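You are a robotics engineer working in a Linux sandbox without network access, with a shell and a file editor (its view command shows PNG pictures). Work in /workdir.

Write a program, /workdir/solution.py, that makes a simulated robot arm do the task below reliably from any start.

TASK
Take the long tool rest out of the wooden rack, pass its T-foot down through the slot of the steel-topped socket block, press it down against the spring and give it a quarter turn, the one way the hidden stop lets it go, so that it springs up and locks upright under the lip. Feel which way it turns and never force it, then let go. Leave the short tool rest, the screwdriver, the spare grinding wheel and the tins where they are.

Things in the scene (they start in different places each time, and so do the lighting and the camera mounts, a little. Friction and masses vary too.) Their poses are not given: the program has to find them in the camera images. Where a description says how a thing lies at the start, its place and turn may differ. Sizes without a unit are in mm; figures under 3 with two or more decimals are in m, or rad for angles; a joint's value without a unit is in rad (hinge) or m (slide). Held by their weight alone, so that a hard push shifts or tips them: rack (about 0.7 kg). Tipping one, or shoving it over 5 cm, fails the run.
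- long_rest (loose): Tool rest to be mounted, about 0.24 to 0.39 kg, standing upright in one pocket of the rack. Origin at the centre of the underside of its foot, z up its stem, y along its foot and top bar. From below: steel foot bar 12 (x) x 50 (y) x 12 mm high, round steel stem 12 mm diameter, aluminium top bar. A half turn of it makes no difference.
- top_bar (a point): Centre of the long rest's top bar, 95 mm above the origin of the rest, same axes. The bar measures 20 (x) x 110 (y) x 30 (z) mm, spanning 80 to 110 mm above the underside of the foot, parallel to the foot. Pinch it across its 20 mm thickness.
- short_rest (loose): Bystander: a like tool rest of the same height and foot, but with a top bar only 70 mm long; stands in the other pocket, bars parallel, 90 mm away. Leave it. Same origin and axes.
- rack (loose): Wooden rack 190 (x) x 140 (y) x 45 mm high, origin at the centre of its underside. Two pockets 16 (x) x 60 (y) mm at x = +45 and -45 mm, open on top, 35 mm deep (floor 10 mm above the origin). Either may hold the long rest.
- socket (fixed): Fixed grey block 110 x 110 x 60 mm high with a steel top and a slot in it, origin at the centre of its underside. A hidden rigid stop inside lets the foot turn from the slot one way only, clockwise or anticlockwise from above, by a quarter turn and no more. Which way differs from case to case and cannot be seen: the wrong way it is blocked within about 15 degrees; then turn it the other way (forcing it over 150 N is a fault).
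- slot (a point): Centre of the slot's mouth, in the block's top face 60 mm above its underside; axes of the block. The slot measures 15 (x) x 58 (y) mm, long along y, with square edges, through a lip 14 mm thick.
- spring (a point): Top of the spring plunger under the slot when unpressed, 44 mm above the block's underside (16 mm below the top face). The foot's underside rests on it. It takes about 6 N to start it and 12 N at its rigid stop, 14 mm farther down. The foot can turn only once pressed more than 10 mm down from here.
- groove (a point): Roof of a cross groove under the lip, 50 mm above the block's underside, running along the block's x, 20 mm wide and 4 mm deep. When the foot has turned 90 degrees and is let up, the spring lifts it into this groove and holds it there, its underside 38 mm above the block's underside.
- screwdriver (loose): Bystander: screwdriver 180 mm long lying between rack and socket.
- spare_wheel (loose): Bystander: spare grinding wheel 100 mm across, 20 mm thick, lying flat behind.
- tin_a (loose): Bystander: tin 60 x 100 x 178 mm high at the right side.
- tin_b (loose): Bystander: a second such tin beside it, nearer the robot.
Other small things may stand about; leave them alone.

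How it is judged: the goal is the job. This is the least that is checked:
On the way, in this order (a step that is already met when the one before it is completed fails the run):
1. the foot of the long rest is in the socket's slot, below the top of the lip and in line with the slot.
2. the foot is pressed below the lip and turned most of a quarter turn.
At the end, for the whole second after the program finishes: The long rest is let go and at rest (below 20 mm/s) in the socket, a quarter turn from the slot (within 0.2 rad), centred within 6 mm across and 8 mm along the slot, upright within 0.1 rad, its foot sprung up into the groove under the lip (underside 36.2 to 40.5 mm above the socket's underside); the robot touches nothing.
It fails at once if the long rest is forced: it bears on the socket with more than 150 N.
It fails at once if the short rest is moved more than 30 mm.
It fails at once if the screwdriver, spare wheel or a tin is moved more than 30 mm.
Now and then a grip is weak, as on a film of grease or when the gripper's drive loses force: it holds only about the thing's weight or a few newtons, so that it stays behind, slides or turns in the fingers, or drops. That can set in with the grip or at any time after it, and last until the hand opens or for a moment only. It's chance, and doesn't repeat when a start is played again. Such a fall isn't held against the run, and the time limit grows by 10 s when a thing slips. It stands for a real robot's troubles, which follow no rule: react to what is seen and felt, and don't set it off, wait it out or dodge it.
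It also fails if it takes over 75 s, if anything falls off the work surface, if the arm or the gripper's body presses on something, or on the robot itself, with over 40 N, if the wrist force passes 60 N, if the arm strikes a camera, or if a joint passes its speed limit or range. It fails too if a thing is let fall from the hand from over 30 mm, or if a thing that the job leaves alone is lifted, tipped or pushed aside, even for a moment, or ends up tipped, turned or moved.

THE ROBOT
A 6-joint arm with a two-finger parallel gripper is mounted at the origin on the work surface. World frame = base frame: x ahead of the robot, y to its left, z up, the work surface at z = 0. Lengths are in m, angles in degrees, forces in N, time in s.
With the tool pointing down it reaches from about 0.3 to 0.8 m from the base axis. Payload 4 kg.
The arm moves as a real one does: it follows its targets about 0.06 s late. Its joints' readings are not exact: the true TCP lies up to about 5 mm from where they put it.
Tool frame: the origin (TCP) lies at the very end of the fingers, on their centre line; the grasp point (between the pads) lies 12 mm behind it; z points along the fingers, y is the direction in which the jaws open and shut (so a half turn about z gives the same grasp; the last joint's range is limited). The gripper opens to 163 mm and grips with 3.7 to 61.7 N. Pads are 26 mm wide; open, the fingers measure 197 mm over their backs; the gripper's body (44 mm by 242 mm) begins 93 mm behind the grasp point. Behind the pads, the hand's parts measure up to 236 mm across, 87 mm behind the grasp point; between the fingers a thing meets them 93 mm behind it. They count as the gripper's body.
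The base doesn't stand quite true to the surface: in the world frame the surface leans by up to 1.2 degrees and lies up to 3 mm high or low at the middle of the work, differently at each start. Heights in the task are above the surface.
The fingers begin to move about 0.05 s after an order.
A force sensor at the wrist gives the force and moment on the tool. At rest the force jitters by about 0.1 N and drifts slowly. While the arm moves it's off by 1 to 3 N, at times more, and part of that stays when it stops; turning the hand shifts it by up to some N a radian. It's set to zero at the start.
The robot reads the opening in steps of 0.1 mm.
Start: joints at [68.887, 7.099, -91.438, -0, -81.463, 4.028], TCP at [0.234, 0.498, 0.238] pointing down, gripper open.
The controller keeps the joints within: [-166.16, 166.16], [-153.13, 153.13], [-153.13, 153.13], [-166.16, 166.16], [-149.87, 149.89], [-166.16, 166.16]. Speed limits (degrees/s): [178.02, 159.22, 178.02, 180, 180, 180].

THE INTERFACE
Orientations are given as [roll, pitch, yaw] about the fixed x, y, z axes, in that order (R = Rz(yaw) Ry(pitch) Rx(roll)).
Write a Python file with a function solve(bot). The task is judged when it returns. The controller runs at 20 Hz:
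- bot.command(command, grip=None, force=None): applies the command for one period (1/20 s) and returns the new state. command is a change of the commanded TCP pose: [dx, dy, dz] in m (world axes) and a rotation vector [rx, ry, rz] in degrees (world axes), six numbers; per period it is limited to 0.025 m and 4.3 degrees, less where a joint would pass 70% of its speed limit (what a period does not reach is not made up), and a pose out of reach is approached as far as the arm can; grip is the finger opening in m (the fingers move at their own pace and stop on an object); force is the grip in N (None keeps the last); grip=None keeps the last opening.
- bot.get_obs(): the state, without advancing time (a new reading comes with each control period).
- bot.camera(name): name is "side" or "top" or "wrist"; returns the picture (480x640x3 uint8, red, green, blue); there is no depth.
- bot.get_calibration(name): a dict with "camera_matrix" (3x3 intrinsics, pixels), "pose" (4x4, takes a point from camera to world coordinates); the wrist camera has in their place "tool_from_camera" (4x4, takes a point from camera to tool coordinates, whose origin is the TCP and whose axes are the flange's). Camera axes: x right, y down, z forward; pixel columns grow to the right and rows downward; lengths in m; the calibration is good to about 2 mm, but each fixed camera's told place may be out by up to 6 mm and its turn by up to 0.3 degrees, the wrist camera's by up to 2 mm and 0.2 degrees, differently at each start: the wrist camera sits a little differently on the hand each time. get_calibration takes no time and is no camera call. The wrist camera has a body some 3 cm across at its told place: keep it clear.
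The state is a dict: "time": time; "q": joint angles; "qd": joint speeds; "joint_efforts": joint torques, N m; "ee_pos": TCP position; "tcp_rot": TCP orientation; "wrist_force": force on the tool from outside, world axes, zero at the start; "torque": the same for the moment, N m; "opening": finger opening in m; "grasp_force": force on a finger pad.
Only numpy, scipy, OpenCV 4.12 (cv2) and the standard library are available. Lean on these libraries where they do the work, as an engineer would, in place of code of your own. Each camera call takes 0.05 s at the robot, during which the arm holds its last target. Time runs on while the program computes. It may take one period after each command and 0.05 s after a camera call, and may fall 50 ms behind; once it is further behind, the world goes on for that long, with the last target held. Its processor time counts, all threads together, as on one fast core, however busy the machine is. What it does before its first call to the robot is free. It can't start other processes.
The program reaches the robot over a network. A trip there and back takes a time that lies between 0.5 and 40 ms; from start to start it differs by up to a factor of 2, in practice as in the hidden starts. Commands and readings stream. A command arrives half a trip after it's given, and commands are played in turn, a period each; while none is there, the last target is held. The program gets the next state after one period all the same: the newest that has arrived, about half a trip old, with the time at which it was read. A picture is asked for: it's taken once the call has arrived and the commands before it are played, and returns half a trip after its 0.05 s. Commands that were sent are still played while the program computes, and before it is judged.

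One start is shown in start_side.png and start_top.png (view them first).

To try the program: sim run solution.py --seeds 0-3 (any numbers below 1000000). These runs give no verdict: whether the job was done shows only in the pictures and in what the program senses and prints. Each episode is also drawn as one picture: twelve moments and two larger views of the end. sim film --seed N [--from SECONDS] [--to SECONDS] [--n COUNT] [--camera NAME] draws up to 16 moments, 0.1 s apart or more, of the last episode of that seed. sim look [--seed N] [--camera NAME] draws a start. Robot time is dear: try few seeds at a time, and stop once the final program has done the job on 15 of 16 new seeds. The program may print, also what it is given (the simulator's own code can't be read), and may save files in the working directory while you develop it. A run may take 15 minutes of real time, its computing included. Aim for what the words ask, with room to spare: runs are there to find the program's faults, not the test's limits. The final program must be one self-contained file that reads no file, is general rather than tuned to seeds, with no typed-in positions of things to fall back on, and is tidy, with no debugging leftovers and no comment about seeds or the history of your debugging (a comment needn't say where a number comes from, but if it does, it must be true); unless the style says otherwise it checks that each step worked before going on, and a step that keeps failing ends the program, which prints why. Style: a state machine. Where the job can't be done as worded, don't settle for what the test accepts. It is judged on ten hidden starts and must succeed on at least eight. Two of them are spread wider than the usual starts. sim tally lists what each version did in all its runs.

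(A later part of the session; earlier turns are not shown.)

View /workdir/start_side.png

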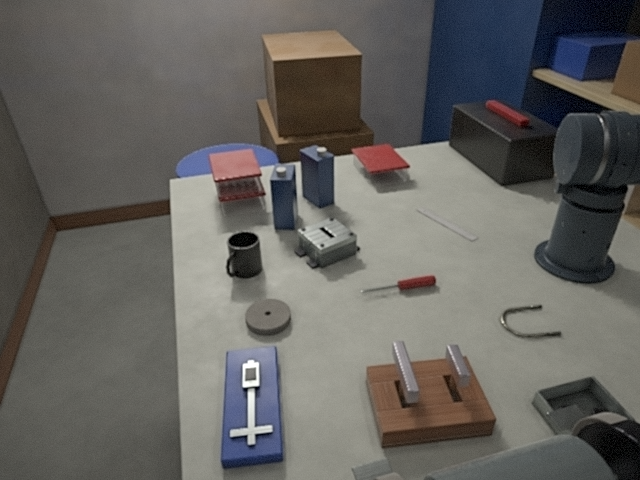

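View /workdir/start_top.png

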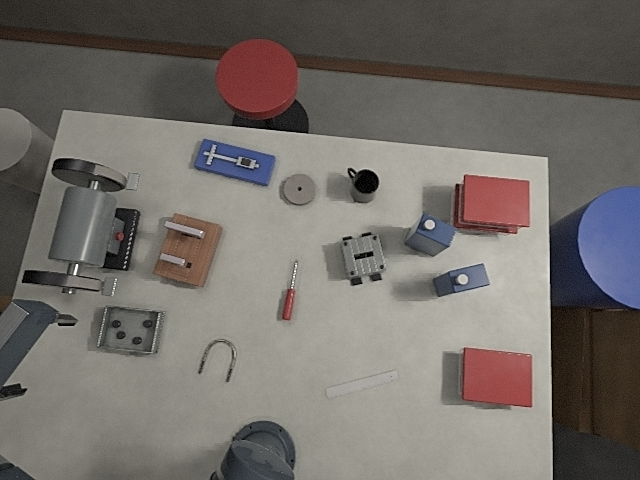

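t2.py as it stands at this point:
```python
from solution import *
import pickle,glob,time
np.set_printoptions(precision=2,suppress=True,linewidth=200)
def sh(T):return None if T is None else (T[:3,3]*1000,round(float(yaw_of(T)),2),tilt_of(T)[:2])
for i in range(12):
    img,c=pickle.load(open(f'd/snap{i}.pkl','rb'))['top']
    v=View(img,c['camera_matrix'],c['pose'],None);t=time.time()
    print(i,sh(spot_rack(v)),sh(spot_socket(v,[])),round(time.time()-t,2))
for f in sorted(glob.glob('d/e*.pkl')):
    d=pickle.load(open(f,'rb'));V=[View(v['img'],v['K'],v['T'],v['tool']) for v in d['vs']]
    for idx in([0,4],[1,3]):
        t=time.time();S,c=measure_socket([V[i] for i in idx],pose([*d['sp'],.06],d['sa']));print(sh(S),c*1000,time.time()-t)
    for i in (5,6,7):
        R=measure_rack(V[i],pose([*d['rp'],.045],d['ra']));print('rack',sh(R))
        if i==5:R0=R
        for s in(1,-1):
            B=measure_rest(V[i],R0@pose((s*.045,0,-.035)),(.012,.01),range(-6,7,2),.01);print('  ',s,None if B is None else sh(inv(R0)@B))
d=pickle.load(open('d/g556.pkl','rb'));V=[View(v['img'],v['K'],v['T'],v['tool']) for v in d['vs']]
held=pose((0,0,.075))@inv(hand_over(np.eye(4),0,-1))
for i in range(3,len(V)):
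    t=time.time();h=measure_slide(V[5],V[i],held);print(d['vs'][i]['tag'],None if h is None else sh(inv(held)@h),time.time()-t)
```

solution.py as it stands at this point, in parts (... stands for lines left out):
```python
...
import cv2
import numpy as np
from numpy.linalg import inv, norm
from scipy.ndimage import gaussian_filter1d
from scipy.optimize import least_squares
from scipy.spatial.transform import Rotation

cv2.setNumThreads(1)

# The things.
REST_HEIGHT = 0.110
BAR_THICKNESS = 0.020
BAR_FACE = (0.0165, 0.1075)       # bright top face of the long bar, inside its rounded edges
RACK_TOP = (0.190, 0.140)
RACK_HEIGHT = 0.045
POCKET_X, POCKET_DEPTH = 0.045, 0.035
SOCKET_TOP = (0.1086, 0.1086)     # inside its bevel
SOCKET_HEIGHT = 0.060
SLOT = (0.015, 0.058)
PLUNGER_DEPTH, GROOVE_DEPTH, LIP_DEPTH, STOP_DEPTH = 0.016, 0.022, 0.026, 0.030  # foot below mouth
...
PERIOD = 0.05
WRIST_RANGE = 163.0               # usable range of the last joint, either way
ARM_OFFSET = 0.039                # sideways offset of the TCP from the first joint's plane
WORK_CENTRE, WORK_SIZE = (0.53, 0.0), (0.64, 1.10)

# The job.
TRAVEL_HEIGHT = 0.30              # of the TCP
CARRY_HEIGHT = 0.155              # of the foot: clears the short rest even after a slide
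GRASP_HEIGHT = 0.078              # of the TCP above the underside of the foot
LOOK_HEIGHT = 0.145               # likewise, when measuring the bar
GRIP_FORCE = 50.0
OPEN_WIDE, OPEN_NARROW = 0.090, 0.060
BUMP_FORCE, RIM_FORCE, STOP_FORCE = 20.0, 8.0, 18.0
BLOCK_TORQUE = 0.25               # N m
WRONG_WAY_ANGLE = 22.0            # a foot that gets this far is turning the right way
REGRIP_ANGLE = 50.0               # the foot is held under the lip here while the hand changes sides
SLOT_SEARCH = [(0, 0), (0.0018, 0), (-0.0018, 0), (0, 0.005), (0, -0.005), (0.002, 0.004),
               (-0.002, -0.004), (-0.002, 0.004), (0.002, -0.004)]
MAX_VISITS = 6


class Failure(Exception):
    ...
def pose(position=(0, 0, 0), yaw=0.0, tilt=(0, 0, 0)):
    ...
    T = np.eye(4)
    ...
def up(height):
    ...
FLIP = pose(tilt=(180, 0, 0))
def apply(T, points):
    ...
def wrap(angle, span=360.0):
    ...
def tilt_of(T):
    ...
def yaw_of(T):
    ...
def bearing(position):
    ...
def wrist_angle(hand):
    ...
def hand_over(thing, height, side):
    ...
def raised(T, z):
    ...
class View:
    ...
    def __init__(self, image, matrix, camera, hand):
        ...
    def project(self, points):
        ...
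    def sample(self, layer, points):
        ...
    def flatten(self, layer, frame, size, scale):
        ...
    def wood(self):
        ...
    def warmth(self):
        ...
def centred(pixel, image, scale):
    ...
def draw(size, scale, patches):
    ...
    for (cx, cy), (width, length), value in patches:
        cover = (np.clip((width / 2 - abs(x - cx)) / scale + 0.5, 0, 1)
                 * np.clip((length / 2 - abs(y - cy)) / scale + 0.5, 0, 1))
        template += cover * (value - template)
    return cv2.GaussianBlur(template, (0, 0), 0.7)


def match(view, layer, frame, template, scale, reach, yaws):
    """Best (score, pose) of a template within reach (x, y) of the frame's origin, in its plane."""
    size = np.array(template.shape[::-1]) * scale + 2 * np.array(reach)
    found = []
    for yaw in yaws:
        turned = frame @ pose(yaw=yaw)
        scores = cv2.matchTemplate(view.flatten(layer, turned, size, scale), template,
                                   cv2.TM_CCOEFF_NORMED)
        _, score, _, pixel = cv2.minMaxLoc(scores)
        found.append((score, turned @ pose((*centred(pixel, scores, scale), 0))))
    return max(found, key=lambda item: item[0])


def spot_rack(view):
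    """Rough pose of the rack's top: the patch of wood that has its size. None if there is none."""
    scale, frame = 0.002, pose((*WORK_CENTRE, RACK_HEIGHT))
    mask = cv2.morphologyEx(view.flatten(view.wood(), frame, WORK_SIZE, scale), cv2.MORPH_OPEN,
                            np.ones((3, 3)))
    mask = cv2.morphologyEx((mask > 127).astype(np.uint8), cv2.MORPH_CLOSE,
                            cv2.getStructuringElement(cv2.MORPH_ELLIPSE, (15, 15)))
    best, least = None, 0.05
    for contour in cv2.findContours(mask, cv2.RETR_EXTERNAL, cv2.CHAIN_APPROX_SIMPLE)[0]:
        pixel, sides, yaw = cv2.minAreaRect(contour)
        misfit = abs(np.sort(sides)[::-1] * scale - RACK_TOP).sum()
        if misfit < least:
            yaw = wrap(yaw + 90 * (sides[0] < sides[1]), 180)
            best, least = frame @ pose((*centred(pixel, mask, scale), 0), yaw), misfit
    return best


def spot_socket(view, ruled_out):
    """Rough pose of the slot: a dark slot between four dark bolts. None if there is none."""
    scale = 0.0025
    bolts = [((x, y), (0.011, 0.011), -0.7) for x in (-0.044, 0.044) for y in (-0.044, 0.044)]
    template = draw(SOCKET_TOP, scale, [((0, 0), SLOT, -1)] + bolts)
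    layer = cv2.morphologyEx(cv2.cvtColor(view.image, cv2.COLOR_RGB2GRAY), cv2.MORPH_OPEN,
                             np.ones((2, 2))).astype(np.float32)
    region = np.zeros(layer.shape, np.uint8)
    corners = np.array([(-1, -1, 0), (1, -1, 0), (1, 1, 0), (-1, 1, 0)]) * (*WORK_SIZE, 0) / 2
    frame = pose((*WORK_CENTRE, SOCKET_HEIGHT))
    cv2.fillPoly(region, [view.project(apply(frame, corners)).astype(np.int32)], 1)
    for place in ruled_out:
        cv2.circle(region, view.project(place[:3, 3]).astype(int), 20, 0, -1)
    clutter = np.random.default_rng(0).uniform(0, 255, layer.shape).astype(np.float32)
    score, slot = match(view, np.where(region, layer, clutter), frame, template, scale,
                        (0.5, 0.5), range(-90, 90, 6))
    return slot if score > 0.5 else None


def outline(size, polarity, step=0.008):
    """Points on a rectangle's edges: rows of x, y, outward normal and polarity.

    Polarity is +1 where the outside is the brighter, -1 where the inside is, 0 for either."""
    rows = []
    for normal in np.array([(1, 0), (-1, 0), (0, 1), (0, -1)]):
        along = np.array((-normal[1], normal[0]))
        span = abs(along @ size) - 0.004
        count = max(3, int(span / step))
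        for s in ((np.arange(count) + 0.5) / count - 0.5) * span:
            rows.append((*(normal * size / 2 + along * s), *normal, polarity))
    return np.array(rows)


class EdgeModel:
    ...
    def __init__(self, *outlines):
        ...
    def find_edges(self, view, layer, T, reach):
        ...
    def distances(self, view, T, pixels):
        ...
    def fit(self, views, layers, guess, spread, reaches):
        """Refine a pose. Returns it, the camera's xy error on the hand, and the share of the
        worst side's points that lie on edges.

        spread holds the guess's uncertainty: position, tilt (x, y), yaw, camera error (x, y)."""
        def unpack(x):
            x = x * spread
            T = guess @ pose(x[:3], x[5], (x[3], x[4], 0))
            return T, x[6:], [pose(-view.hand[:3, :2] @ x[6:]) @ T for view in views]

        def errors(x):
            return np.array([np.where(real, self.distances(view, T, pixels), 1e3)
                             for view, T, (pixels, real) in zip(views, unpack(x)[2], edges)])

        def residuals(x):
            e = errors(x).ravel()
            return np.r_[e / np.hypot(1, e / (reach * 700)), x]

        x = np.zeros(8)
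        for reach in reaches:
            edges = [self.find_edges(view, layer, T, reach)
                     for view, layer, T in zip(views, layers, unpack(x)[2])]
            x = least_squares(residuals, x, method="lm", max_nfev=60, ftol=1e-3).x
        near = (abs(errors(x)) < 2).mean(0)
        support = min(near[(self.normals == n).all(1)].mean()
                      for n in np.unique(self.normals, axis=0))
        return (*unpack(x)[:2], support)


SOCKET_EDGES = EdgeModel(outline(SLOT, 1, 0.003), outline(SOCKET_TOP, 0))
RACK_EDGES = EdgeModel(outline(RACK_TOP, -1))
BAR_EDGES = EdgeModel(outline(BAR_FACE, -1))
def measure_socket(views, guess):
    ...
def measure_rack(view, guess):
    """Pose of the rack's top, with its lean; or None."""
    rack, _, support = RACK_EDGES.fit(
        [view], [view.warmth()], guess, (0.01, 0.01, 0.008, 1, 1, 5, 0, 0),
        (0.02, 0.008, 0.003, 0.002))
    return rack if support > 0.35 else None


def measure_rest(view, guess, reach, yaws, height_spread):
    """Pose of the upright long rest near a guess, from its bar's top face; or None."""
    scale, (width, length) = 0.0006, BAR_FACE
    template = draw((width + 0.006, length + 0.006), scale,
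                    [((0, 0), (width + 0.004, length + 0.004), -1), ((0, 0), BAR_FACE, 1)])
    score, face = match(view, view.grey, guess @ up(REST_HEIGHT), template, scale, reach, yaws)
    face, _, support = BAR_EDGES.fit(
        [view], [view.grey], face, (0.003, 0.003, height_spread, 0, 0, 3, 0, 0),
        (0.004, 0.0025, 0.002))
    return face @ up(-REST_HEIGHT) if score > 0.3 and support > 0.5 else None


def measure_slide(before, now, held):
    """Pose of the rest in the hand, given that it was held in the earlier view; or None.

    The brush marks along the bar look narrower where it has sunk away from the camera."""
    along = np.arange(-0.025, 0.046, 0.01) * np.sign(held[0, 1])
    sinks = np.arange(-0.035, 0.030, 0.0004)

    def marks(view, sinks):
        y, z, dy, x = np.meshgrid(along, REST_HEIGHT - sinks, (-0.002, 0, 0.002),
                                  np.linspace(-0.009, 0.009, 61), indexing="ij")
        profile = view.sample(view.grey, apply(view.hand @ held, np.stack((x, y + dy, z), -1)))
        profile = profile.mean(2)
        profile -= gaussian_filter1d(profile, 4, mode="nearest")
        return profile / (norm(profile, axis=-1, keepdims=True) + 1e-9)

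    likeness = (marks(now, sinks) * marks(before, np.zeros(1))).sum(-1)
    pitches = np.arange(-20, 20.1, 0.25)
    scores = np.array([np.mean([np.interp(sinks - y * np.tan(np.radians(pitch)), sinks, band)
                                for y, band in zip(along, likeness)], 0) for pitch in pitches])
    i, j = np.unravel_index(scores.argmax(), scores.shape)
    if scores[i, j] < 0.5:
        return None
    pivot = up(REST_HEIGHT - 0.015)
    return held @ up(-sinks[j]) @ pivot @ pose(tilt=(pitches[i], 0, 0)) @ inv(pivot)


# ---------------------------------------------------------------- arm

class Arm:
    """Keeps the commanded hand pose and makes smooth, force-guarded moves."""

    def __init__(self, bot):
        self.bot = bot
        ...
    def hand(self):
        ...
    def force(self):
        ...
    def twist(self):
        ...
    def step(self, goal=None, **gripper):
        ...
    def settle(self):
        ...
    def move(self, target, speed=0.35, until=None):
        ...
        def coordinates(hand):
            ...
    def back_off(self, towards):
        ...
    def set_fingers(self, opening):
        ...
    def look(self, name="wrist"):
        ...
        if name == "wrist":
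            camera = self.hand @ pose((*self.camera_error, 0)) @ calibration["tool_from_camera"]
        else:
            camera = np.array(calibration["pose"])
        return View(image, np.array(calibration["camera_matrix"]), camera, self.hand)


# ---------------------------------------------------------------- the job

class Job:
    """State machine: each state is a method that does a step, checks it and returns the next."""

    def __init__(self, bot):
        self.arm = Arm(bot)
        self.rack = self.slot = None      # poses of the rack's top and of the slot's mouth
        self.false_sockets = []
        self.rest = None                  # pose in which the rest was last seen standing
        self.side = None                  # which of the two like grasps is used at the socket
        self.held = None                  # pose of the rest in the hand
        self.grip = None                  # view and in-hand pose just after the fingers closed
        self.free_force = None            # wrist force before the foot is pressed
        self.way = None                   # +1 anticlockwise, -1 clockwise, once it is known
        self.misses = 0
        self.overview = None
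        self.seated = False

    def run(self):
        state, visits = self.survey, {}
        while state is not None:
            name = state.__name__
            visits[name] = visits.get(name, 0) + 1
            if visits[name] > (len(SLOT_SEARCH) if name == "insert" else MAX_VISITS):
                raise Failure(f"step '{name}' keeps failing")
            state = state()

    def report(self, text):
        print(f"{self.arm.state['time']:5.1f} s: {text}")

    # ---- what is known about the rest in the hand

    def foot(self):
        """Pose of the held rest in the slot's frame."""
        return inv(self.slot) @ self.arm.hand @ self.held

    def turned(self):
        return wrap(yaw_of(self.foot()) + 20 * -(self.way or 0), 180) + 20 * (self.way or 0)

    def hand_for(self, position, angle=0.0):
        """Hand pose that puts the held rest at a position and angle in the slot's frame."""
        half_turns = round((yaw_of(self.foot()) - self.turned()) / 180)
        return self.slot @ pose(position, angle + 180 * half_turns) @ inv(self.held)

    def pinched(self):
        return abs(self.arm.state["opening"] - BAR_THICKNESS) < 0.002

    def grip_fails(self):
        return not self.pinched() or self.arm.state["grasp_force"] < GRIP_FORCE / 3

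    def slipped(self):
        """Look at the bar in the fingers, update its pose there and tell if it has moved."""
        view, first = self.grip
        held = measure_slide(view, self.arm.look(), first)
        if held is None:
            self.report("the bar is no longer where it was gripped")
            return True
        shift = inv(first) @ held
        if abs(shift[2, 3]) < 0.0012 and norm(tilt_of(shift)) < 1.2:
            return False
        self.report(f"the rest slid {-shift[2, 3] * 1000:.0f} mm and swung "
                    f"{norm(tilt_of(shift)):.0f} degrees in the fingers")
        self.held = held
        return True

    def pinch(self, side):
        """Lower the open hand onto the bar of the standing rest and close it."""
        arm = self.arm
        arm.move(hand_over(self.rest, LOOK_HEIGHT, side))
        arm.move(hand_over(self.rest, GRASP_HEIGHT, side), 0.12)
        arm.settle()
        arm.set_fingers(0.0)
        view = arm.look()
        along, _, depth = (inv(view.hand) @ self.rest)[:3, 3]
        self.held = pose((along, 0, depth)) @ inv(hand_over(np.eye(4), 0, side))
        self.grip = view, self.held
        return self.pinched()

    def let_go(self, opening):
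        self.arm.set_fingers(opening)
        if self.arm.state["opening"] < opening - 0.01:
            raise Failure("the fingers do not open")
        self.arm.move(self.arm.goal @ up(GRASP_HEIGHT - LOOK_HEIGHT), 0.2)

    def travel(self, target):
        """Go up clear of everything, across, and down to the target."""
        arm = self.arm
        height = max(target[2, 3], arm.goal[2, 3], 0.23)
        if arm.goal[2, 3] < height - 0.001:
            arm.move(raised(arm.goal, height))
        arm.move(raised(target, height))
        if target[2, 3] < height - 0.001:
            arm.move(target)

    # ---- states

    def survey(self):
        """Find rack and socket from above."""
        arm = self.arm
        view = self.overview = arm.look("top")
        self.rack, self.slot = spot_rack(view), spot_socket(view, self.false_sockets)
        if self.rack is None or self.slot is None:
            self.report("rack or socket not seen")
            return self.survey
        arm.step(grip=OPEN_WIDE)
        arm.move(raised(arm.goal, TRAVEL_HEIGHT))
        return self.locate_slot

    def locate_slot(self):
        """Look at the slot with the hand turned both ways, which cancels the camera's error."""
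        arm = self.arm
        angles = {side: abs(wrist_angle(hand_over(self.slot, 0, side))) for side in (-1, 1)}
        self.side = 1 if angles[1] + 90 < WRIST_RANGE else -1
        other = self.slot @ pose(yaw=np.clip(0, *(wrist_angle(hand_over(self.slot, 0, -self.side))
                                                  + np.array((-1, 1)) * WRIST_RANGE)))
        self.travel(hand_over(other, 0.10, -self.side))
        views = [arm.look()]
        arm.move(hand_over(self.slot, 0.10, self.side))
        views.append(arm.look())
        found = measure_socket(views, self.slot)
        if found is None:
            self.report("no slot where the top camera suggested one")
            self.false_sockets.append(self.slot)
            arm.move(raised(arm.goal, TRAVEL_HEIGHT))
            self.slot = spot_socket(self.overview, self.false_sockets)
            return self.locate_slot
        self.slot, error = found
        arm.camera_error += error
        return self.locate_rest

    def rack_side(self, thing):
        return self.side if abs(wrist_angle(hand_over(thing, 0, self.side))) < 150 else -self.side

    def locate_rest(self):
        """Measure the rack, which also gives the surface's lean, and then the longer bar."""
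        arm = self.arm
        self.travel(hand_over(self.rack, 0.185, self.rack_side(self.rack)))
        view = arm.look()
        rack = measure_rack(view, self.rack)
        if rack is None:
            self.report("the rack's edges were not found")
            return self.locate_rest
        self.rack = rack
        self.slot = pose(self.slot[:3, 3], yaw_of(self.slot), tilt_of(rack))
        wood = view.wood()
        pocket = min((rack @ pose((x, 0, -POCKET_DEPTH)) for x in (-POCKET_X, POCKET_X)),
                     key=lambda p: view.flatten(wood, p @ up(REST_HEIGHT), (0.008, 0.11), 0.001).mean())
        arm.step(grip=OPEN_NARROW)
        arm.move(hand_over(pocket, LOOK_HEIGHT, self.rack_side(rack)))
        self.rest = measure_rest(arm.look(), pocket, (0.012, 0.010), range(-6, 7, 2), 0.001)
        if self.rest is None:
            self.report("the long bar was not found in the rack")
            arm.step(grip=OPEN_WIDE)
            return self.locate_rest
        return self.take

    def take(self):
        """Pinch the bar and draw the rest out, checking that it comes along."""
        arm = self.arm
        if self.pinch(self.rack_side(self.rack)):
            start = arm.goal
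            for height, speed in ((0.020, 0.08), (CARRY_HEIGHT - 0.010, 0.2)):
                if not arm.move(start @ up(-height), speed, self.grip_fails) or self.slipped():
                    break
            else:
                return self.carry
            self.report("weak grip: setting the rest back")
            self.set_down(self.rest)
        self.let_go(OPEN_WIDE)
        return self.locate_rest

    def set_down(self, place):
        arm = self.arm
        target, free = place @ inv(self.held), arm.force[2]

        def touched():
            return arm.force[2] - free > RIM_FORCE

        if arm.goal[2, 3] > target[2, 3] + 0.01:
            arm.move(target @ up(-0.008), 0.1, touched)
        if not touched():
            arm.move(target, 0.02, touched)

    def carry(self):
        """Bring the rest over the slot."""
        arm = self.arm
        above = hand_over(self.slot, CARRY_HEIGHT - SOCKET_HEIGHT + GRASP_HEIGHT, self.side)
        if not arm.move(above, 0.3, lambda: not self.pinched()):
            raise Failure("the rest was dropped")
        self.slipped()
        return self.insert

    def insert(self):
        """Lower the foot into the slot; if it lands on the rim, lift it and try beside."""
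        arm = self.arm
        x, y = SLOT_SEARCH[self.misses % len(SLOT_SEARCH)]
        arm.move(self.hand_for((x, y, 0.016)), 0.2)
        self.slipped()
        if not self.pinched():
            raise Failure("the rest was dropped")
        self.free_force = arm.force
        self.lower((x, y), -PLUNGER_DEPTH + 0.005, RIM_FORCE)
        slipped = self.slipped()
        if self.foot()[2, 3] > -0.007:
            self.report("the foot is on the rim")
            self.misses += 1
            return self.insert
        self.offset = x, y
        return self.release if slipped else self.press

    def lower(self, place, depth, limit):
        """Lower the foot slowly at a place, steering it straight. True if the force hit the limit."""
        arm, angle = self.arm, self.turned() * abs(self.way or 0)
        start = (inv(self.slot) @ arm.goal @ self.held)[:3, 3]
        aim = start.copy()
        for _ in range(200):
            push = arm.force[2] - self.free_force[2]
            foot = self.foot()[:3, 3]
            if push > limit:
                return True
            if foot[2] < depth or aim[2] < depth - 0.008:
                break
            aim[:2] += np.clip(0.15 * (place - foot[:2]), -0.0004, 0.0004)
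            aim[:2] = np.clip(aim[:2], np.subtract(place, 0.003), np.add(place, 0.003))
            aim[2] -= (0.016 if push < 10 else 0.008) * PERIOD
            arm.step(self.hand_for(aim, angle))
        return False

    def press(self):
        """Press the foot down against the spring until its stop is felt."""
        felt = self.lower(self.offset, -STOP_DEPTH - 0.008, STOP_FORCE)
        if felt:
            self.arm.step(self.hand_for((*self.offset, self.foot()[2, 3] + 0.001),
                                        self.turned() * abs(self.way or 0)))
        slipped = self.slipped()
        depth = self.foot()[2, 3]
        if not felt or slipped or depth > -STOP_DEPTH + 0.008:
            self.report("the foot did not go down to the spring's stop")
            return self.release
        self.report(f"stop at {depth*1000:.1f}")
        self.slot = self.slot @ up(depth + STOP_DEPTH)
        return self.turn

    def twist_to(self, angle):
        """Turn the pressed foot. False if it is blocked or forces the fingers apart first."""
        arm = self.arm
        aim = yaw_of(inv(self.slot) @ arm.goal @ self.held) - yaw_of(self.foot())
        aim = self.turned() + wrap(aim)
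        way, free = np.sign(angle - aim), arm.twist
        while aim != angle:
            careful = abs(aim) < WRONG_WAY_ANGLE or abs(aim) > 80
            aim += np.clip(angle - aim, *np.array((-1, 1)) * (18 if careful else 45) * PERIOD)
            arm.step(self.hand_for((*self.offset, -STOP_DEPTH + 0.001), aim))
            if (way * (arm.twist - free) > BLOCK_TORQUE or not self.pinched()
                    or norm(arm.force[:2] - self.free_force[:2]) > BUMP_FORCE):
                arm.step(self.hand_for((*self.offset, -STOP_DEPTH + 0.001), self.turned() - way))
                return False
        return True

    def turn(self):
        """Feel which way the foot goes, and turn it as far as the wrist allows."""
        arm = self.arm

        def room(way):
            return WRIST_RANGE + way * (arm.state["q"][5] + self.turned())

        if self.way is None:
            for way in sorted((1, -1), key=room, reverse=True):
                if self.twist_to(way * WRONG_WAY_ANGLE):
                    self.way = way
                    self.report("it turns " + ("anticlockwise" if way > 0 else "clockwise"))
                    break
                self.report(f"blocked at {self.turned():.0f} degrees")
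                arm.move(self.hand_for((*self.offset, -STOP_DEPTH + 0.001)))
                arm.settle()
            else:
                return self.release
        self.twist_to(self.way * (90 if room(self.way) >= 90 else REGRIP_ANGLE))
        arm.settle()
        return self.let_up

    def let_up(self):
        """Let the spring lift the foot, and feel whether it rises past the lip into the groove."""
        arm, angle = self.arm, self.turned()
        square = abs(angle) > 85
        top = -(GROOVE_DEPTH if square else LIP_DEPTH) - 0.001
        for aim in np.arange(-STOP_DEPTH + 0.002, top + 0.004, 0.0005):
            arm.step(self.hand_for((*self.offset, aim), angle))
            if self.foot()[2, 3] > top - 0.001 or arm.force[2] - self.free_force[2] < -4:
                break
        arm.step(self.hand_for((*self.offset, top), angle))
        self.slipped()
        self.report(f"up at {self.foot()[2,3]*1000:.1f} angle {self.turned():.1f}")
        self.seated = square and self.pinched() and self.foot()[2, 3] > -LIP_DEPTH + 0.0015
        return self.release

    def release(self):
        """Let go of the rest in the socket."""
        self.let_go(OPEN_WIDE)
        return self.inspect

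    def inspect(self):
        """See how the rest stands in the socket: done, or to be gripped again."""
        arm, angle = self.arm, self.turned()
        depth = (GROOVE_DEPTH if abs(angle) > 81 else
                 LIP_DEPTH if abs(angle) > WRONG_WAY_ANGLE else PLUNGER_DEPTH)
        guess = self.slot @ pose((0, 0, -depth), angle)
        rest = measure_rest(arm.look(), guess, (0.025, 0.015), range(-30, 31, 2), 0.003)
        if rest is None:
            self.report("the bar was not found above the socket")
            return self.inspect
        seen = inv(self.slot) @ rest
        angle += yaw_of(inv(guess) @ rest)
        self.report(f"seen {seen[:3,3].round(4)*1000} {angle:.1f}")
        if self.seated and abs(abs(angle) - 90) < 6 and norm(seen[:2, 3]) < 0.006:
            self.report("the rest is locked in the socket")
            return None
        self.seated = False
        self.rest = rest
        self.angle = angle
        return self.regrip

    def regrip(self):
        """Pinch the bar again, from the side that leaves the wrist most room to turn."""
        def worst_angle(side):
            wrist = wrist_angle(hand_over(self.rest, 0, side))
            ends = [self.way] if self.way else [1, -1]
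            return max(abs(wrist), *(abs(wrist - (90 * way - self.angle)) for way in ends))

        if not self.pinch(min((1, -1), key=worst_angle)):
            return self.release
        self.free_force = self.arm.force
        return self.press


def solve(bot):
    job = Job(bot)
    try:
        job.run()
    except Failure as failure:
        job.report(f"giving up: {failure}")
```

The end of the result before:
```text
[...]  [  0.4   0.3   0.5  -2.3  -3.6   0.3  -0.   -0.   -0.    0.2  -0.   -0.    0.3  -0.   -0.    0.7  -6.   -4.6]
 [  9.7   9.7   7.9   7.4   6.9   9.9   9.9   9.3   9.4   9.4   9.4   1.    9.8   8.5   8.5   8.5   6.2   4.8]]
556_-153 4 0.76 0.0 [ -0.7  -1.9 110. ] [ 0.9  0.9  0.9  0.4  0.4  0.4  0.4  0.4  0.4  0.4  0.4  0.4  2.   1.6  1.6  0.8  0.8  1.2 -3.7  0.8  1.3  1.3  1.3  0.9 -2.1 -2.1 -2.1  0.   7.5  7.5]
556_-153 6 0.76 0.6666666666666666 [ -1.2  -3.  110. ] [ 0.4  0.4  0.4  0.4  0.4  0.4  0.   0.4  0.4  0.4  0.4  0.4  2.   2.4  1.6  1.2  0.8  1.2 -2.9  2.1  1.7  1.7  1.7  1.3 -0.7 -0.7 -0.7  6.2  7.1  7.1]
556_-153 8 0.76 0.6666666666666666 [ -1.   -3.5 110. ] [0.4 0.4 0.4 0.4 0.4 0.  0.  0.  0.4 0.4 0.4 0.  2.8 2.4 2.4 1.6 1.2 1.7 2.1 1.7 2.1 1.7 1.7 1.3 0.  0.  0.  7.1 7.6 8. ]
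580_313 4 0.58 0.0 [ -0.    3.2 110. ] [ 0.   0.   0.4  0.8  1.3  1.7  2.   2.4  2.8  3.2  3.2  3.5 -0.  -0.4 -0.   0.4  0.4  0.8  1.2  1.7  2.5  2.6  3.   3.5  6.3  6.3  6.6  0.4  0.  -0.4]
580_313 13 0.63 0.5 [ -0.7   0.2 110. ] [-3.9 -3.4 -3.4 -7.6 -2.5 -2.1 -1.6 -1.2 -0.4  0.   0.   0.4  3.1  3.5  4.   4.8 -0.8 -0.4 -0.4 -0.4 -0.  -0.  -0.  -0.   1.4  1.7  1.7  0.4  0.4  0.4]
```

```bash
cd /workdir; python3 - <<'E'
s=open('solution.py').read()
def rep(a,b):
    global s
    assert s.count(a)==1,a
    s=s.replace(a,b)
def between(a,b,new):
    global s
    i=s.index(a);j=s.index(b,i);s=s[:i]+new+s[j:]
between('def match(','def spot_rack','''def match(view, layer, frame, template, scale, reach, yaws, allowed=None):
    """Best (score, pose) of a template within reach (x, y) of the frame's origin, in its plane.

    allowed is a mask of the pixels on which the template's centre may lie."""
    span = 2 * np.round(np.array(reach) / scale) * scale
    size = span + (np.array(template.shape[::-1]) - 1) * scale
    found = []
    for yaw in yaws:
        turned = frame @ pose(yaw=yaw)
        scores = cv2.matchTemplate(view.flatten(layer, turned, size, scale), template,
                                   cv2.TM_CCOEFF_NORMED)
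        mask = None if allowed is None else view.flatten(allowed, turned, span, scale)
        _, score, _, pixel = cv2.minMaxLoc(scores, mask)
        found.append((score, turned @ pose((*centred(pixel, scores, scale), 0))))
    return max(found, key=lambda item: item[0])


''')
between('    region = np.zeros(layer','def outline','''    frame = pose((*WORK_CENTRE, SOCKET_HEIGHT))
    corners = np.array([(-1, -1, 0), (1, -1, 0), (1, 1, 0), (-1, 1, 0)]) * (*WORK_SIZE, 0) / 2
    allowed = np.zeros(layer.shape, np.uint8)
    cv2.fillPoly(allowed, [view.project(apply(frame, corners)).astype(np.int32)], 1)
    for place in ruled_out:
        cv2.circle(allowed, view.project(place[:3, 3]).astype(int), 25, 0, -1)
    score, slot = match(view, layer, frame, template, scale, (0.5, 0.5), range(-90, 90, 6), allowed)
    return slot if score > 0.5 else None


''')
rep('''x = least_squares(residuals, x, method="lm", max_nfev=60, ftol=1e-3).x''','''x = least_squares(residuals, x, max_nfev=12, ftol=None, xtol=None, gtol=0.05).x''')
rep("near = (abs(errors(x)) < 2).mean(0)","near = (abs(errors(x)) < 3).mean(0)")
rep("BAR_FACE = (0.0165, 0.1075) ","BAR_FACE = (0.0170, 0.1075) ")
rep("WRONG_WAY_ANGLE = 22.0","WRONG_WAY_ANGLE = 28.0")
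rep("GRIP_FORCE =","LOOK_SETBACK = 0.045              # puts the wrist camera over the bar, so both ends look alike\nGRIP_FORCE =")
between('def measure_slide','# ---------------------------------------------------------------- arm','''def measure_slide(before, now, held):
    """How far the rest has sunk and swung in the fingers between two views; None if unclear.

    The bar's edges and brush marks lie closer together where it has sunk from the camera."""
    along = np.arange(-0.025, 0.046, 0.01) * np.sign(held[0, 1])
    sinks = np.arange(-88, 76) * 0.0004

    def marks(view, sinks):
        y, z, dy, x = np.meshgrid(along, REST_HEIGHT - sinks, (-0.002, 0, 0.002),
                                  np.linspace(-0.009, 0.009, 61), indexing="ij")
        profile = view.sample(view.grey, apply(view.hand @ held, np.stack((x, y + dy, z), -1)))
        profile = profile.mean(2)
        profile -= gaussian_filter1d(profile, 4, mode="nearest")
        return profile / (norm(profile, axis=-1, keepdims=True) + 1e-9)

    likeness = (marks(now, sinks) * marks(before, np.zeros(1))).sum(-1)
    swings = np.arange(-20, 20.1, 0.25)
    scores = np.array([np.mean([np.interp(sinks - y * np.tan(np.radians(swing)), sinks, band)
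                                for y, band in zip(along, likeness)], 0) for swing in swings])
    i, j = np.unravel_index(scores.argmax(), scores.shape)
    return (sinks[j], swings[i]) if scores[i, j] > 0.5 else None


''')
between('# ---------------------------------------------------------------- the job','def solve','''# ---------------------------------------------------------------- the job

class Job:
    """State machine: each state is a method that does a step, checks it and returns the next."""

    def __init__(self, bot):
        self.arm = Arm(bot)
        self.overview = None              # first view from the top camera
        self.rack = self.slot = None      # poses of the rack's top and of the slot's mouth
        self.false_sockets = []
        self.side = None                  # which of the two like grasps brings it to the socket
        self.rest = None                  # pose in which the rest was last seen standing
        self.held = None                  # pose of the rest in the hand
        self.grip_view = None             # last view of the bar in the fingers
        self.free_force = None            # wrist force before the foot is pressed
        self.misses = 0                   # times the foot has landed on the rim
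        self.place = None                 # where in the slot the foot went in
        self.way = None                   # +1 anticlockwise, -1 clockwise, once it is known
        self.seated = False               # the foot was felt to rise into the groove

    def run(self):
        state, visits = self.survey, {}
        while state is not None:
            name = state.__name__
            visits[name] = visits.get(name, 0) + 1
            if visits[name] > (len(SLOT_SEARCH) if name == "insert" else MAX_VISITS):
                raise Failure(f"step '{name}' keeps failing")
            state = state()

    def report(self, text):
        print(f"{self.arm.state['time']:5.1f} s: {text}")

    # ---- the rest in the hand

    def foot(self):
        """Pose of the held rest in the slot's frame."""
        return inv(self.slot) @ self.arm.hand @ self.held

    def aimed_foot(self):
        """The same as commanded."""
        return inv(self.slot) @ self.arm.goal @ self.held

    def hand_for(self, height, angle=0.0, place=None):
        """Hand pose that puts the foot at a height, angle and xy place in the slot's frame."""
        place = self.place if place is None else place
        return self.slot @ pose((*place, height), angle) @ inv(self.held)

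    def push(self):
        """How hard the rest is pushed up from below."""
        return self.arm.force[2] - self.free_force[2]

    def pinched(self):
        return abs(self.arm.state["opening"] - BAR_THICKNESS) < 0.002

    def grip_fails(self):
        return not self.pinched() or self.arm.state["grasp_force"] < GRIP_FORCE / 3

    def slide(self):
        before, self.grip_view = self.grip_view, self.arm.look()
        return measure_slide(before, self.grip_view, self.held)

    def slipped(self):
        """Has the bar moved in the fingers since the last look? If so, update its pose there."""
        slide = self.slide()
        self.report(f"slide {slide}")
        if slide is None:
            return True
        sink, swing = slide
        swing *= abs(swing) > 4
        if abs(sink) < 0.0025 and not swing:
            return False
        self.report(f"the rest sank {sink * 1000:.0f} mm and swung {swing:.0f} deg in the fingers")
        pivot = up(REST_HEIGHT - 0.015)
        self.held = self.held @ up(-sink) @ pivot @ pose(tilt=(swing, 0, 0)) @ inv(pivot)
        return True

    # ---- moves shared by the states

    def travel(self, target):
        """Go up clear of everything, across, and down to the target."""
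        arm = self.arm
        height = max(target[2, 3], arm.goal[2, 3], CLEAR_HEIGHT)
        if arm.goal[2, 3] < height - 0.001:
            arm.move(raised(arm.goal, height))
        arm.move(raised(target, height))
        if target[2, 3] < height - 0.001:
            arm.move(target)

    def pinch(self, side):
        """Lower the open hand onto the bar of the standing rest and close it."""
        arm = self.arm
        arm.move(hand_over(self.rest, LOOK_HEIGHT, side))
        arm.move(hand_over(self.rest, GRASP_HEIGHT, side), 0.12)
        arm.settle()
        arm.set_fingers(0.0)
        self.grip_view = arm.look()
        along, _, depth = (inv(arm.hand) @ self.rest)[:3, 3]
        self.held = pose((along, 0, depth)) @ inv(hand_over(np.eye(4), 0, side))
        return self.pinched()

    def let_go(self, opening):
        arm = self.arm
        arm.set_fingers(opening)
        if arm.state["opening"] < opening - 0.01:
            raise Failure("the fingers do not open")
        arm.move(arm.goal @ up(GRASP_HEIGHT - LOOK_HEIGHT), 0.2)

    def set_down(self, place):
        """Stand the held rest at a place straight below it."""
        arm = self.arm
        target, self.free_force = place @ inv(self.held), arm.force

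        def touched():
            return self.push() > RIM_FORCE

        if arm.goal[2, 3] > target[2, 3] + 0.01:
            arm.move(target @ up(-0.008), 0.1, touched)
        if not touched():
            arm.move(target, 0.02, touched)

    def lower(self, depth, limit, speed=0.016):
        """Lower the foot slowly, steering it straight. True if the push reached the limit."""
        aim, angle = self.aimed_foot()[:3, 3], yaw_of(self.aimed_foot())
        while self.push() < limit:
            foot = self.foot()[:3, 3]
            if foot[2] < depth or aim[2] < depth - 0.008:
                return False
            aim[:2] += np.clip(0.15 * (self.place - foot[:2]), -0.0004, 0.0004)
            aim[:2] = np.clip(aim[:2], self.place - 0.003, self.place + 0.003)
            aim[2] -= (speed if self.push() < 10 else speed / 2) * PERIOD
            self.arm.step(self.hand_for(aim[2], angle, aim[:2]))
        return True

    def twist_to(self, angle):
        """Turn the pressed foot. False if it is blocked or forces the fingers apart first."""
        arm, aim = self.arm, yaw_of(self.aimed_foot())
        way, free = np.sign(angle - aim), arm.twist
        while way * (angle - aim) > 0.01:
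            rate = 45 if WRONG_WAY_ANGLE - 1 < abs(aim) < 80 else 18
            aim += way * min(abs(angle - aim), rate * PERIOD)
            arm.step(self.hand_for(-TURN_DEPTH, aim))
            if (way * (arm.twist - free) > BLOCK_TORQUE or not self.pinched()
                    or norm(arm.force[:2] - self.free_force[:2]) > BUMP_FORCE):
                arm.step(self.hand_for(-TURN_DEPTH, yaw_of(self.foot()) - way))
                return False
        return True

    # ---- states

    def survey(self):
        """Find rack and socket from above."""
        arm = self.arm
        self.overview = arm.look("top")
        self.rack = spot_rack(self.overview)
        if self.rack is None:
            self.report("the rack is not seen")
            return self.survey
        self.false_sockets = [self.rack]
        arm.step(grip=OPEN_WIDE)
        return self.locate_slot

    def locate_slot(self):
        """Look at the slot with the hand turned both ways, which cancels the camera's error."""
        arm = self.arm
        arm.move(raised(arm.goal, TRAVEL_HEIGHT))
        guess = spot_socket(self.overview, self.false_sockets)
        if guess is None:
            raise Failure("the socket is not seen")
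        self.side = 1 if abs(wrist_angle(hand_over(guess, 0, 1))) + 90 < WRIST_RANGE else -1
        self.travel(hand_over(guess, 0.10, -self.side))
        views = [arm.look()]
        arm.move(hand_over(guess, 0.10, self.side))
        views.append(arm.look())
        found = measure_socket(views, guess)
        if found is None:
            self.report("there is no slot where the top camera suggested one")
            self.false_sockets.append(guess)
            return self.locate_slot
        self.slot, arm.camera_error = found
        if abs(wrist_angle(hand_over(self.rack, 0, self.side))) > 150:
            self.rack = self.rack @ pose(yaw=180)
        return self.locate_rest

    def locate_rest(self):
        """Measure the rack, which also gives the surface's lean, and then the longer bar."""
        arm = self.arm
        arm.step(grip=OPEN_WIDE)
        self.travel(hand_over(self.rack, CLEAR_HEIGHT - RACK_HEIGHT, self.side))
        view = arm.look()
        rack = measure_rack(view, self.rack)
        if rack is None:
            self.report("the rack's edges are not found")
            return self.locate_rest
        self.rack = rack
        self.slot = pose(self.slot[:3, 3], yaw_of(self.slot), tilt_of(rack))
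        wood = view.wood()

        def wood_showing(pocket):
            return view.flatten(wood, pocket @ up(REST_HEIGHT), (0.008, 0.110), 0.001).mean()

        pocket = min((rack @ pose((x, 0, -POCKET_DEPTH)) for x in (-POCKET_X, POCKET_X)),
                     key=wood_showing)
        arm.step(grip=OPEN_NARROW)
        arm.move(hand_over(pocket, LOOK_HEIGHT, self.side) @ pose((-LOOK_SETBACK, 0, 0)))
        self.rest = measure_rest(arm.look(), pocket, (0.012, 0.010), range(-6, 7, 2))
        if self.rest is None:
            self.report("the long bar is not found in the rack")
            return self.locate_rest
        return self.take

    def take(self):
        """Pinch the bar and draw the rest out, checking that it comes along."""
        arm = self.arm
        if self.pinch(self.side):
            start = arm.goal
            for height, speed in ((0.020, 0.08), (CARRY_HEIGHT - 0.010, 0.2)):
                whole = arm.move(start @ up(-height), speed, self.grip_fails)
                if self.slipped() or not whole:
                    break
            else:
                return self.carry
            self.report("the grip is weak: setting the rest back")
            if self.pinched():
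                self.set_down(self.rest)
        self.let_go(OPEN_NARROW)
        return self.locate_rest

    def carry(self):
        """Bring the rest over the slot."""
        above = self.hand_for(CARRY_HEIGHT - SOCKET_HEIGHT, place=(0, 0))
        if not self.arm.move(above, 0.3, lambda: not self.pinched()):
            raise Failure("the rest was dropped")
        self.slipped()
        return self.insert

    def insert(self):
        """Lower the foot into the slot; if it lands on the rim, lift it and try beside."""
        self.place = np.array(SLOT_SEARCH[self.misses])
        self.arm.move(self.hand_for(0.016), 0.2)
        self.slipped()
        if not self.pinched():
            raise Failure("the rest was dropped")
        self.free_force = self.arm.force
        self.lower(-PLUNGER_DEPTH + 0.004, RIM_FORCE)
        self.slipped()
        if self.foot()[2, 3] > -0.007:
            self.report("the foot is on the rim")
            self.misses += 1
            return self.insert
        return self.press

    def press(self):
        """Press the foot down against the spring until its stop is felt."""
        angle = yaw_of(self.aimed_foot())
        felt = self.lower(-STOP_DEPTH - 0.008, STOP_FORCE)
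        self.arm.step(self.hand_for(self.foot()[2, 3] + 0.001, angle))
        self.slipped()
        depth = -self.foot()[2, 3]
        if not felt or depth < STOP_DEPTH - 0.008:
            self.report("the foot did not go down to the spring's stop")
            return self.release if self.way else self.renew_grip
        self.report(f"stop at {depth*1000:.1f}")
        self.slot = self.slot @ up(STOP_DEPTH - depth)
        return self.turn

    def renew_grip(self):
        """Stand the rest gently on the plunger, and open and close the fingers at once.

        In the open slot it is barely stable, so the hand stays around the bar."""
        arm = self.arm
        arm.move(self.hand_for(-PLUNGER_DEPTH + 0.005), 0.03)
        self.slipped()
        self.free_force = arm.force
        self.lower(-PLUNGER_DEPTH - 0.005, 1.8, 0.008)
        arm.step(self.hand_for(self.foot()[2, 3]))
        self.slipped()
        rest = arm.hand @ self.held
        sink = self.held[2, 3] - GRASP_HEIGHT
        for _ in range(3):
            arm.step(grip=OPEN_SLIGHTLY)
        arm.move(arm.goal @ up(sink), 0.15)
        arm.set_fingers(0.0)
        if not self.pinched():
            raise Failure("the rest was dropped")
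        _, swing = self.slide() or (0, 0)
        along, _, depth = (inv(arm.hand) @ rest)[:3, 3]
        self.held[:3, 3] = along, 0, depth
        self.held = self.held @ pose(tilt=(swing, 0, 0))
        arm.move(self.hand_for(self.foot()[2, 3]), 0.05)
        return self.press

    def turn(self):
        """Feel which way the foot goes, and turn it as far as the wrist allows."""
        arm = self.arm

        def room(way):
            return WRIST_RANGE + way * (arm.state["q"][5] + yaw_of(self.foot()))

        if self.way is None:
            for way in sorted((1, -1), key=room, reverse=True):
                if self.twist_to(way * WRONG_WAY_ANGLE):
                    self.way = way
                    self.report("the foot turns " + ("anticlockwise" if way > 0 else "clockwise"))
                    break
                self.report(f"the foot is blocked at {yaw_of(self.foot()):.0f} deg")
                arm.move(self.hand_for(-TURN_DEPTH))
                arm.settle()
            else:
                self.slipped()
                return self.renew_grip
        self.twist_to(self.way * (90 if room(self.way) >= 90 else REGRIP_ANGLE))
        self.grip_view = arm.look()
        return self.let_up

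    def let_up(self):
        """Let the spring lift the foot, and feel whether it rises past the lip into the groove."""
        arm, angle = self.arm, yaw_of(self.foot())
        square = abs(angle) > 85
        top = -(GROOVE_DEPTH if square else LIP_DEPTH) - 0.001
        for aim in np.arange(-TURN_DEPTH, top + 0.004, 0.0005):
            arm.step(self.hand_for(aim, angle))
            if self.foot()[2, 3] > top - 0.001 or self.push() < -4:
                break
        arm.step(self.hand_for(top, angle))
        held_fast = not self.slipped() and self.pinched()
        self.report(f"up at {self.foot()[2,3]*1000:.1f} angle {angle:.1f} push {self.push():.1f}")
        self.seated = square and held_fast and self.foot()[2, 3] > -LIP_DEPTH + 0.0015
        return self.release

    def release(self):
        """Let go of the rest while the lip holds it."""
        angle = yaw_of(self.foot())
        self.rest = self.slot @ pose((0, 0, -GROOVE_DEPTH if abs(angle) > 81 else -LIP_DEPTH), angle)
        self.let_go(OPEN_WIDE)
        self.arm.move(self.arm.goal @ pose((-LOOK_SETBACK, 0, 0)))
        return self.inspect

    def inspect(self):
        """See how the rest stands in the socket: done, or to be gripped again."""
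        rest = measure_rest(self.arm.look(), self.rest, (0.020, 0.015), range(-20, 21, 2))
        if rest is None:
            self.report("the bar is not found above the socket")
            return self.inspect
        self.rest = rest
        seen = inv(self.slot) @ rest
        self.report(f"seen {seen[:3,3].round(4)*1000} {yaw_of(seen):.1f}")
        if self.seated and abs(abs(yaw_of(seen)) - 90) < 7 and norm(seen[:2, 3]) < 0.006:
            self.report("the rest is locked in the socket")
            return None
        return self.regrip

    def regrip(self):
        """Pinch the bar again, from the side that leaves the wrist most room to finish the turn."""
        to_go = 90 * self.way - yaw_of(inv(self.slot) @ self.rest)

        def worst_angle(side):
            wrist = wrist_angle(hand_over(self.rest, 0, side))
            return max(abs(wrist), abs(wrist - to_go))

        self.seated = False
        if not self.pinch(min((1, -1), key=worst_angle)):
            return self.release
        self.free_force = self.arm.force
        return self.press


''')
rep("def measure_rest(view, guess, reach, yaws, height_spread):","def measure_rest(view, guess, reach, yaws):")
rep("(0.003, 0.003, height_spread,","(0.003, 0.003, 0.0003,")
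rep("OPEN_WIDE, OPEN_NARROW = 0.090, 0.060","OPEN_WIDE, OPEN_NARROW, OPEN_SLIGHTLY = 0.090, 0.060, 0.036\nTURN_DEPTH = STOP_DEPTH - 0.001")
rep("CARRY_HEIGHT =","CLEAR_HEIGHT = 0.23               # of the TCP: above the tins\nCARRY_HEIGHT =")
open('solution.py','w').write(s)
E
sed -i 's/,range(-6,7,2),.01)/,range(-6,7,2))/; /g556/,$d' t2.py; python3 t2.py | tail -36; sed -i "s/ recover'/ recover renew_grip'/" dev_tail.py; cat solution.py dev_tail.py > dev.py; sim run dev.py --seeds 0-3
```

```text
9 (array([513.84, 232.21,  45.  ]), 4.18, array([0., 0.])) (array([ 438.8, -244.3,   60. ]), 12.0, array([0., 0.])) 0.19
10 (array([ 614.66, -172.43,   45.  ]), 20.14, array([0., 0.])) (array([638.46, 188.19,  60.  ]), -18.0, array([0., 0.])) 0.18
11 (array([ 514.42, -209.72,   45.  ]), -27.0, array([0., 0.])) (array([556.27, 188.08,  60.  ]), -24.0, array([0., 0.])) 0.18
(array([ 432.09, -160.83,   57.4 ]), -9.43, array([ 0.04, -0.03])) [-1.72 -0.53] 0.11920595169067383
(array([ 431.66, -160.37,   57.74]), -9.51, array([ 0.06, -0.02])) [-1.83 -0.39] 0.10263729095458984
rack (array([537.78, 335.67,  48.82]), -5.59, array([0.84, 0.16]))
   1 None
   -1 (array([-44.67,   1.09, -35.03]), 0.23, array([0., 0.]))
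rack (array([538.04, 335.47,  49.26]), -5.66, array([0.77, 0.22]))
   1 None
   -1 (array([-45.23,   1.43, -35.1 ]), 1.25, array([0., 0.]))
rack (array([538.12, 335.59,  48.63]), -5.55, array([1.07, 0.39]))
   1 None
   -1 (array([-44.37,  -0.85, -35.01]), 0.27, array([0., 0.]))
(array([ 555.99, -152.5 ,   56.19]), 4.35, array([-0.05, -0.03])) [-0.    0.29] 0.09407186508178711
(array([ 555.41, -152.25,   55.82]), 4.36, array([-0.05, -0.02])) [-0.06  0.42] 0.09109759330749512
rack (array([503.75, 103.74,  41.03]), -36.36, array([ 0.12, -0.81]))
   1 (array([ 44.99,  -0.22, -35.06]), -1.6, array([-0.,  0.]))
   -1 None
rack (array([503.82, 103.42,  41.12]), -36.35, array([ 0.41, -0.78]))
   1 (array([ 45.22,   0.13, -35.11]), -1.5, array([-0.,  0.]))
   -1 None
rack (array([504.2 , 103.37,  41.26]), -36.4, array([ 0.38, -0.71]))
   1 (array([ 45.26,  -0.29, -35.03]), -1.69, array([-0.,  0.]))
   -1 None
(array([580.49, 313.66,  59.15]), -18.45, array([0.1, 0.1])) [-0.27  0.17] 0.12285399436950684
(array([579.98, 313.45,  58.41]), -18.4, array([0.11, 0.09])) [-0.12  0.17] 0.13526248931884766
rack (array([ 507.44, -105.12,   45.19]), -5.52, array([0.19, 0.78]))
   1 (array([ 46.58,  -3.39, -34.98]), 1.51, array([0., 0.]))
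   -1 None
rack (array([ 507.41, -105.75,   45.5 ]), -5.58, array([0.2 , 0.66]))
   1 (array([ 46.79,  -3.35, -35.06]), 1.28, array([0., 0.]))
   -1 (array([-43.87,   1.12, -35.01]), 1.83, array([0., 0.]))
rack (array([ 507.45, -104.95,   45.18]), -5.66, array([0.07, 0.55]))
   1 (array([ 45.24,  -3.22, -35.04]), 0.58, array([0., 0.]))
   -1 (array([-44.63,  -1.8 , -34.93]), 0.16, array([0., 0.]))
seed 0: ran (36.29 s, 0.67 s of it while the program computed)
  peaks (forces smoothed over 0.04 s; joint_speed as a share of its limit): {'wrist_N': 16.75, 'joint_speed': 0.42}
  printed:
     11.1 s: the long bar is not found in the rack
     13.6 s: the long bar is not found in the rack
     18.9 s: slide (np.float64(0.0), np.float64(0.0))
     20.1 s: slide (np.float64(0.0), np.float64(0.0))
     21.9 s: slide (np.float64(-0.0008), np.float64(2.75))
     22.8 s: slide (np.float64(0.0004), np.float64(0.0))
     24.9 s: slide (np.float64(-0.0004), np.float64(0.0))
     26.9 s: slide (np.float64(0.0), np.float64(0.0))
     26.9 s: stop at 31.7
     27.6 s: the foot is blocked at -12 deg
     29.6 s: the foot turns anticlockwise
     32.8 s: slide (np.float64(0.0), np.float64(0.0))
     32.8 s: up at -23.5 angle 89.8 push 9.3
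     34.8 s: seen [ -0.2   1.1 -22.1] 90.5
     34.8 s: the rest is locked in the socket
    615_115 survey@0.0 locate_slot@0.3 locate_rest@7.3 locate_rest@11.1 locate_rest@13.6 take@16.3 carry@20.1 insert@21.9 press@24.9 turn@26.9 let_up@31.5 release@32.8 inspect@34.4
seed 1: ran (34.06 s, 0.89 s of it while the program computed)
  peaks (forces smoothed over 0.04 s; joint_speed as a share of its limit): {'wrist_N': 16.42, 'joint_speed': 0.42}
  printed:
     14.4 s: slide (np.float64(-0.0004), np.float64(0.75))
     15.7 s: slide (np.float64(-0.0008), np.float64(1.0))
     18.5 s: slide None
     19.5 s: slide (np.float64(0.0004), np.float64(0.0))
     21.6 s: slide (np.float64(0.0004), np.float64(-1.25))
     23.6 s: slide (np.float64(-0.0004), np.float64(0.0))
     23.6 s: stop at 33.5
     24.3 s: the foot is blocked at 11 deg
     26.3 s: the foot turns clockwise
     29.5 s: slide (np.float64(0.0), np.float64(0.0))
     29.5 s: up at -23.4 angle -90.1 push 8.8
     31.6 s: the bar is not found above the socket
     32.0 s: the bar is not found above the socket
     32.3 s: the bar is not found above the socket
     32.6 s: seen [  0.7   0.9 -22. ] -90.0
     32.6 s: the rest is locked in the socket
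    465_-332 survey@0.0 locate_slot@0.3 locate_rest@7.5 take@11.8 carry@15.7 insert@18.5 press@21.6 turn@23.6 let_up@28.2 release@29.5 inspect@31.1 inspect@31.6 inspect@32.0 inspect@32.3
seed 2: ran (19.92 s, 0.52 s of it while the program computed)
  peaks (forces smoothed over 0.04 s; joint_speed as a share of its limit): {'wrist_N': 61.55, 'joint_speed': 0.42}
  printed:
     13.3 s: slide (np.float64(0.0), np.float64(0.0))
     14.6 s: slide (np.float64(0.0), np.float64(0.0))
     16.4 s: slide (np.float64(-0.0012000000000000001), np.float64(10.0))
     16.4 s: the rest sank -1 mm and swung 10 deg in the fingers
     17.6 s: slide (np.float64(-0.0004), np.float64(-0.75))
     19.4 s: slide (np.float64(0.0), np.float64(-0.5))
     19.4 s: the foot is on the rim
     19.8 s: giving up: the hand ran into something
    476_109 survey@0.0 locate_slot@0.3 locate_rest@7.3 take@10.8 carry@14.6 insert@16.4 insert@19.4
seed 3: ran (29.83 s, 0.96 s of it while the program computed)
  peaks (forces smoothed over 0.04 s; joint_speed as a share of its limit): {'wrist_N': 18.65, 'joint_speed': 0.5}
  printed:
     12.8 s: slide (np.float64(-0.0004), np.float64(0.0))
     14.0 s: slide (np.float64(0.0004), np.float64(-0.5))
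     15.4 s: slide (np.float64(-0.0012000000000000001), np.float64(1.25))
     16.3 s: slide (np.float64(0.0), np.float64(0.0))
     18.4 s: slide (np.float64(0.0032), np.float64(-3.75))
     18.4 s: the rest sank 3 mm and swung -0 deg in the fingers
     19.9 s: slide (np.float64(0.0), np.float64(0.0))
     19.9 s: stop at 30.7
     21.5 s: the foot turns anticlockwise
     24.7 s: slide (np.float64(-0.0004), np.float64(-0.5))
     24.7 s: up at -23.5 angle 90.0 push 8.8
     26.7 s: the bar is not found above the socket
     27.2 s: the bar is not found above the socket
     27.5 s: the bar is not found above the socket
     27.8 s: the bar is not found above the socket
     28.1 s: the bar is not found above the socket
     28.4 s: the bar is not found above the socket
     28.4 s: giving up: step 'inspect' keeps failing
    556_-153 survey@0.0 locate_slot@0.3 locate_rest@7.1 take@10.2 carry@14.0 insert@15.4 press@18.4 turn@19.9 let_up@23.4 release@24.7 inspect@26.2 inspect@26.7 inspect@27.2 inspect@27.5 inspect@27.8 inspect@28.1
seed 0 drawn, picture: /workdir/pics/film_24_0.png
seed 1 drawn, picture: /workdir/pics/film_24_1.png
seed 2 drawn, picture: /workdir/pics/film_24_2.png
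seed 3 drawn, picture: /workdir/pics/film_24_3.png
4 run
```

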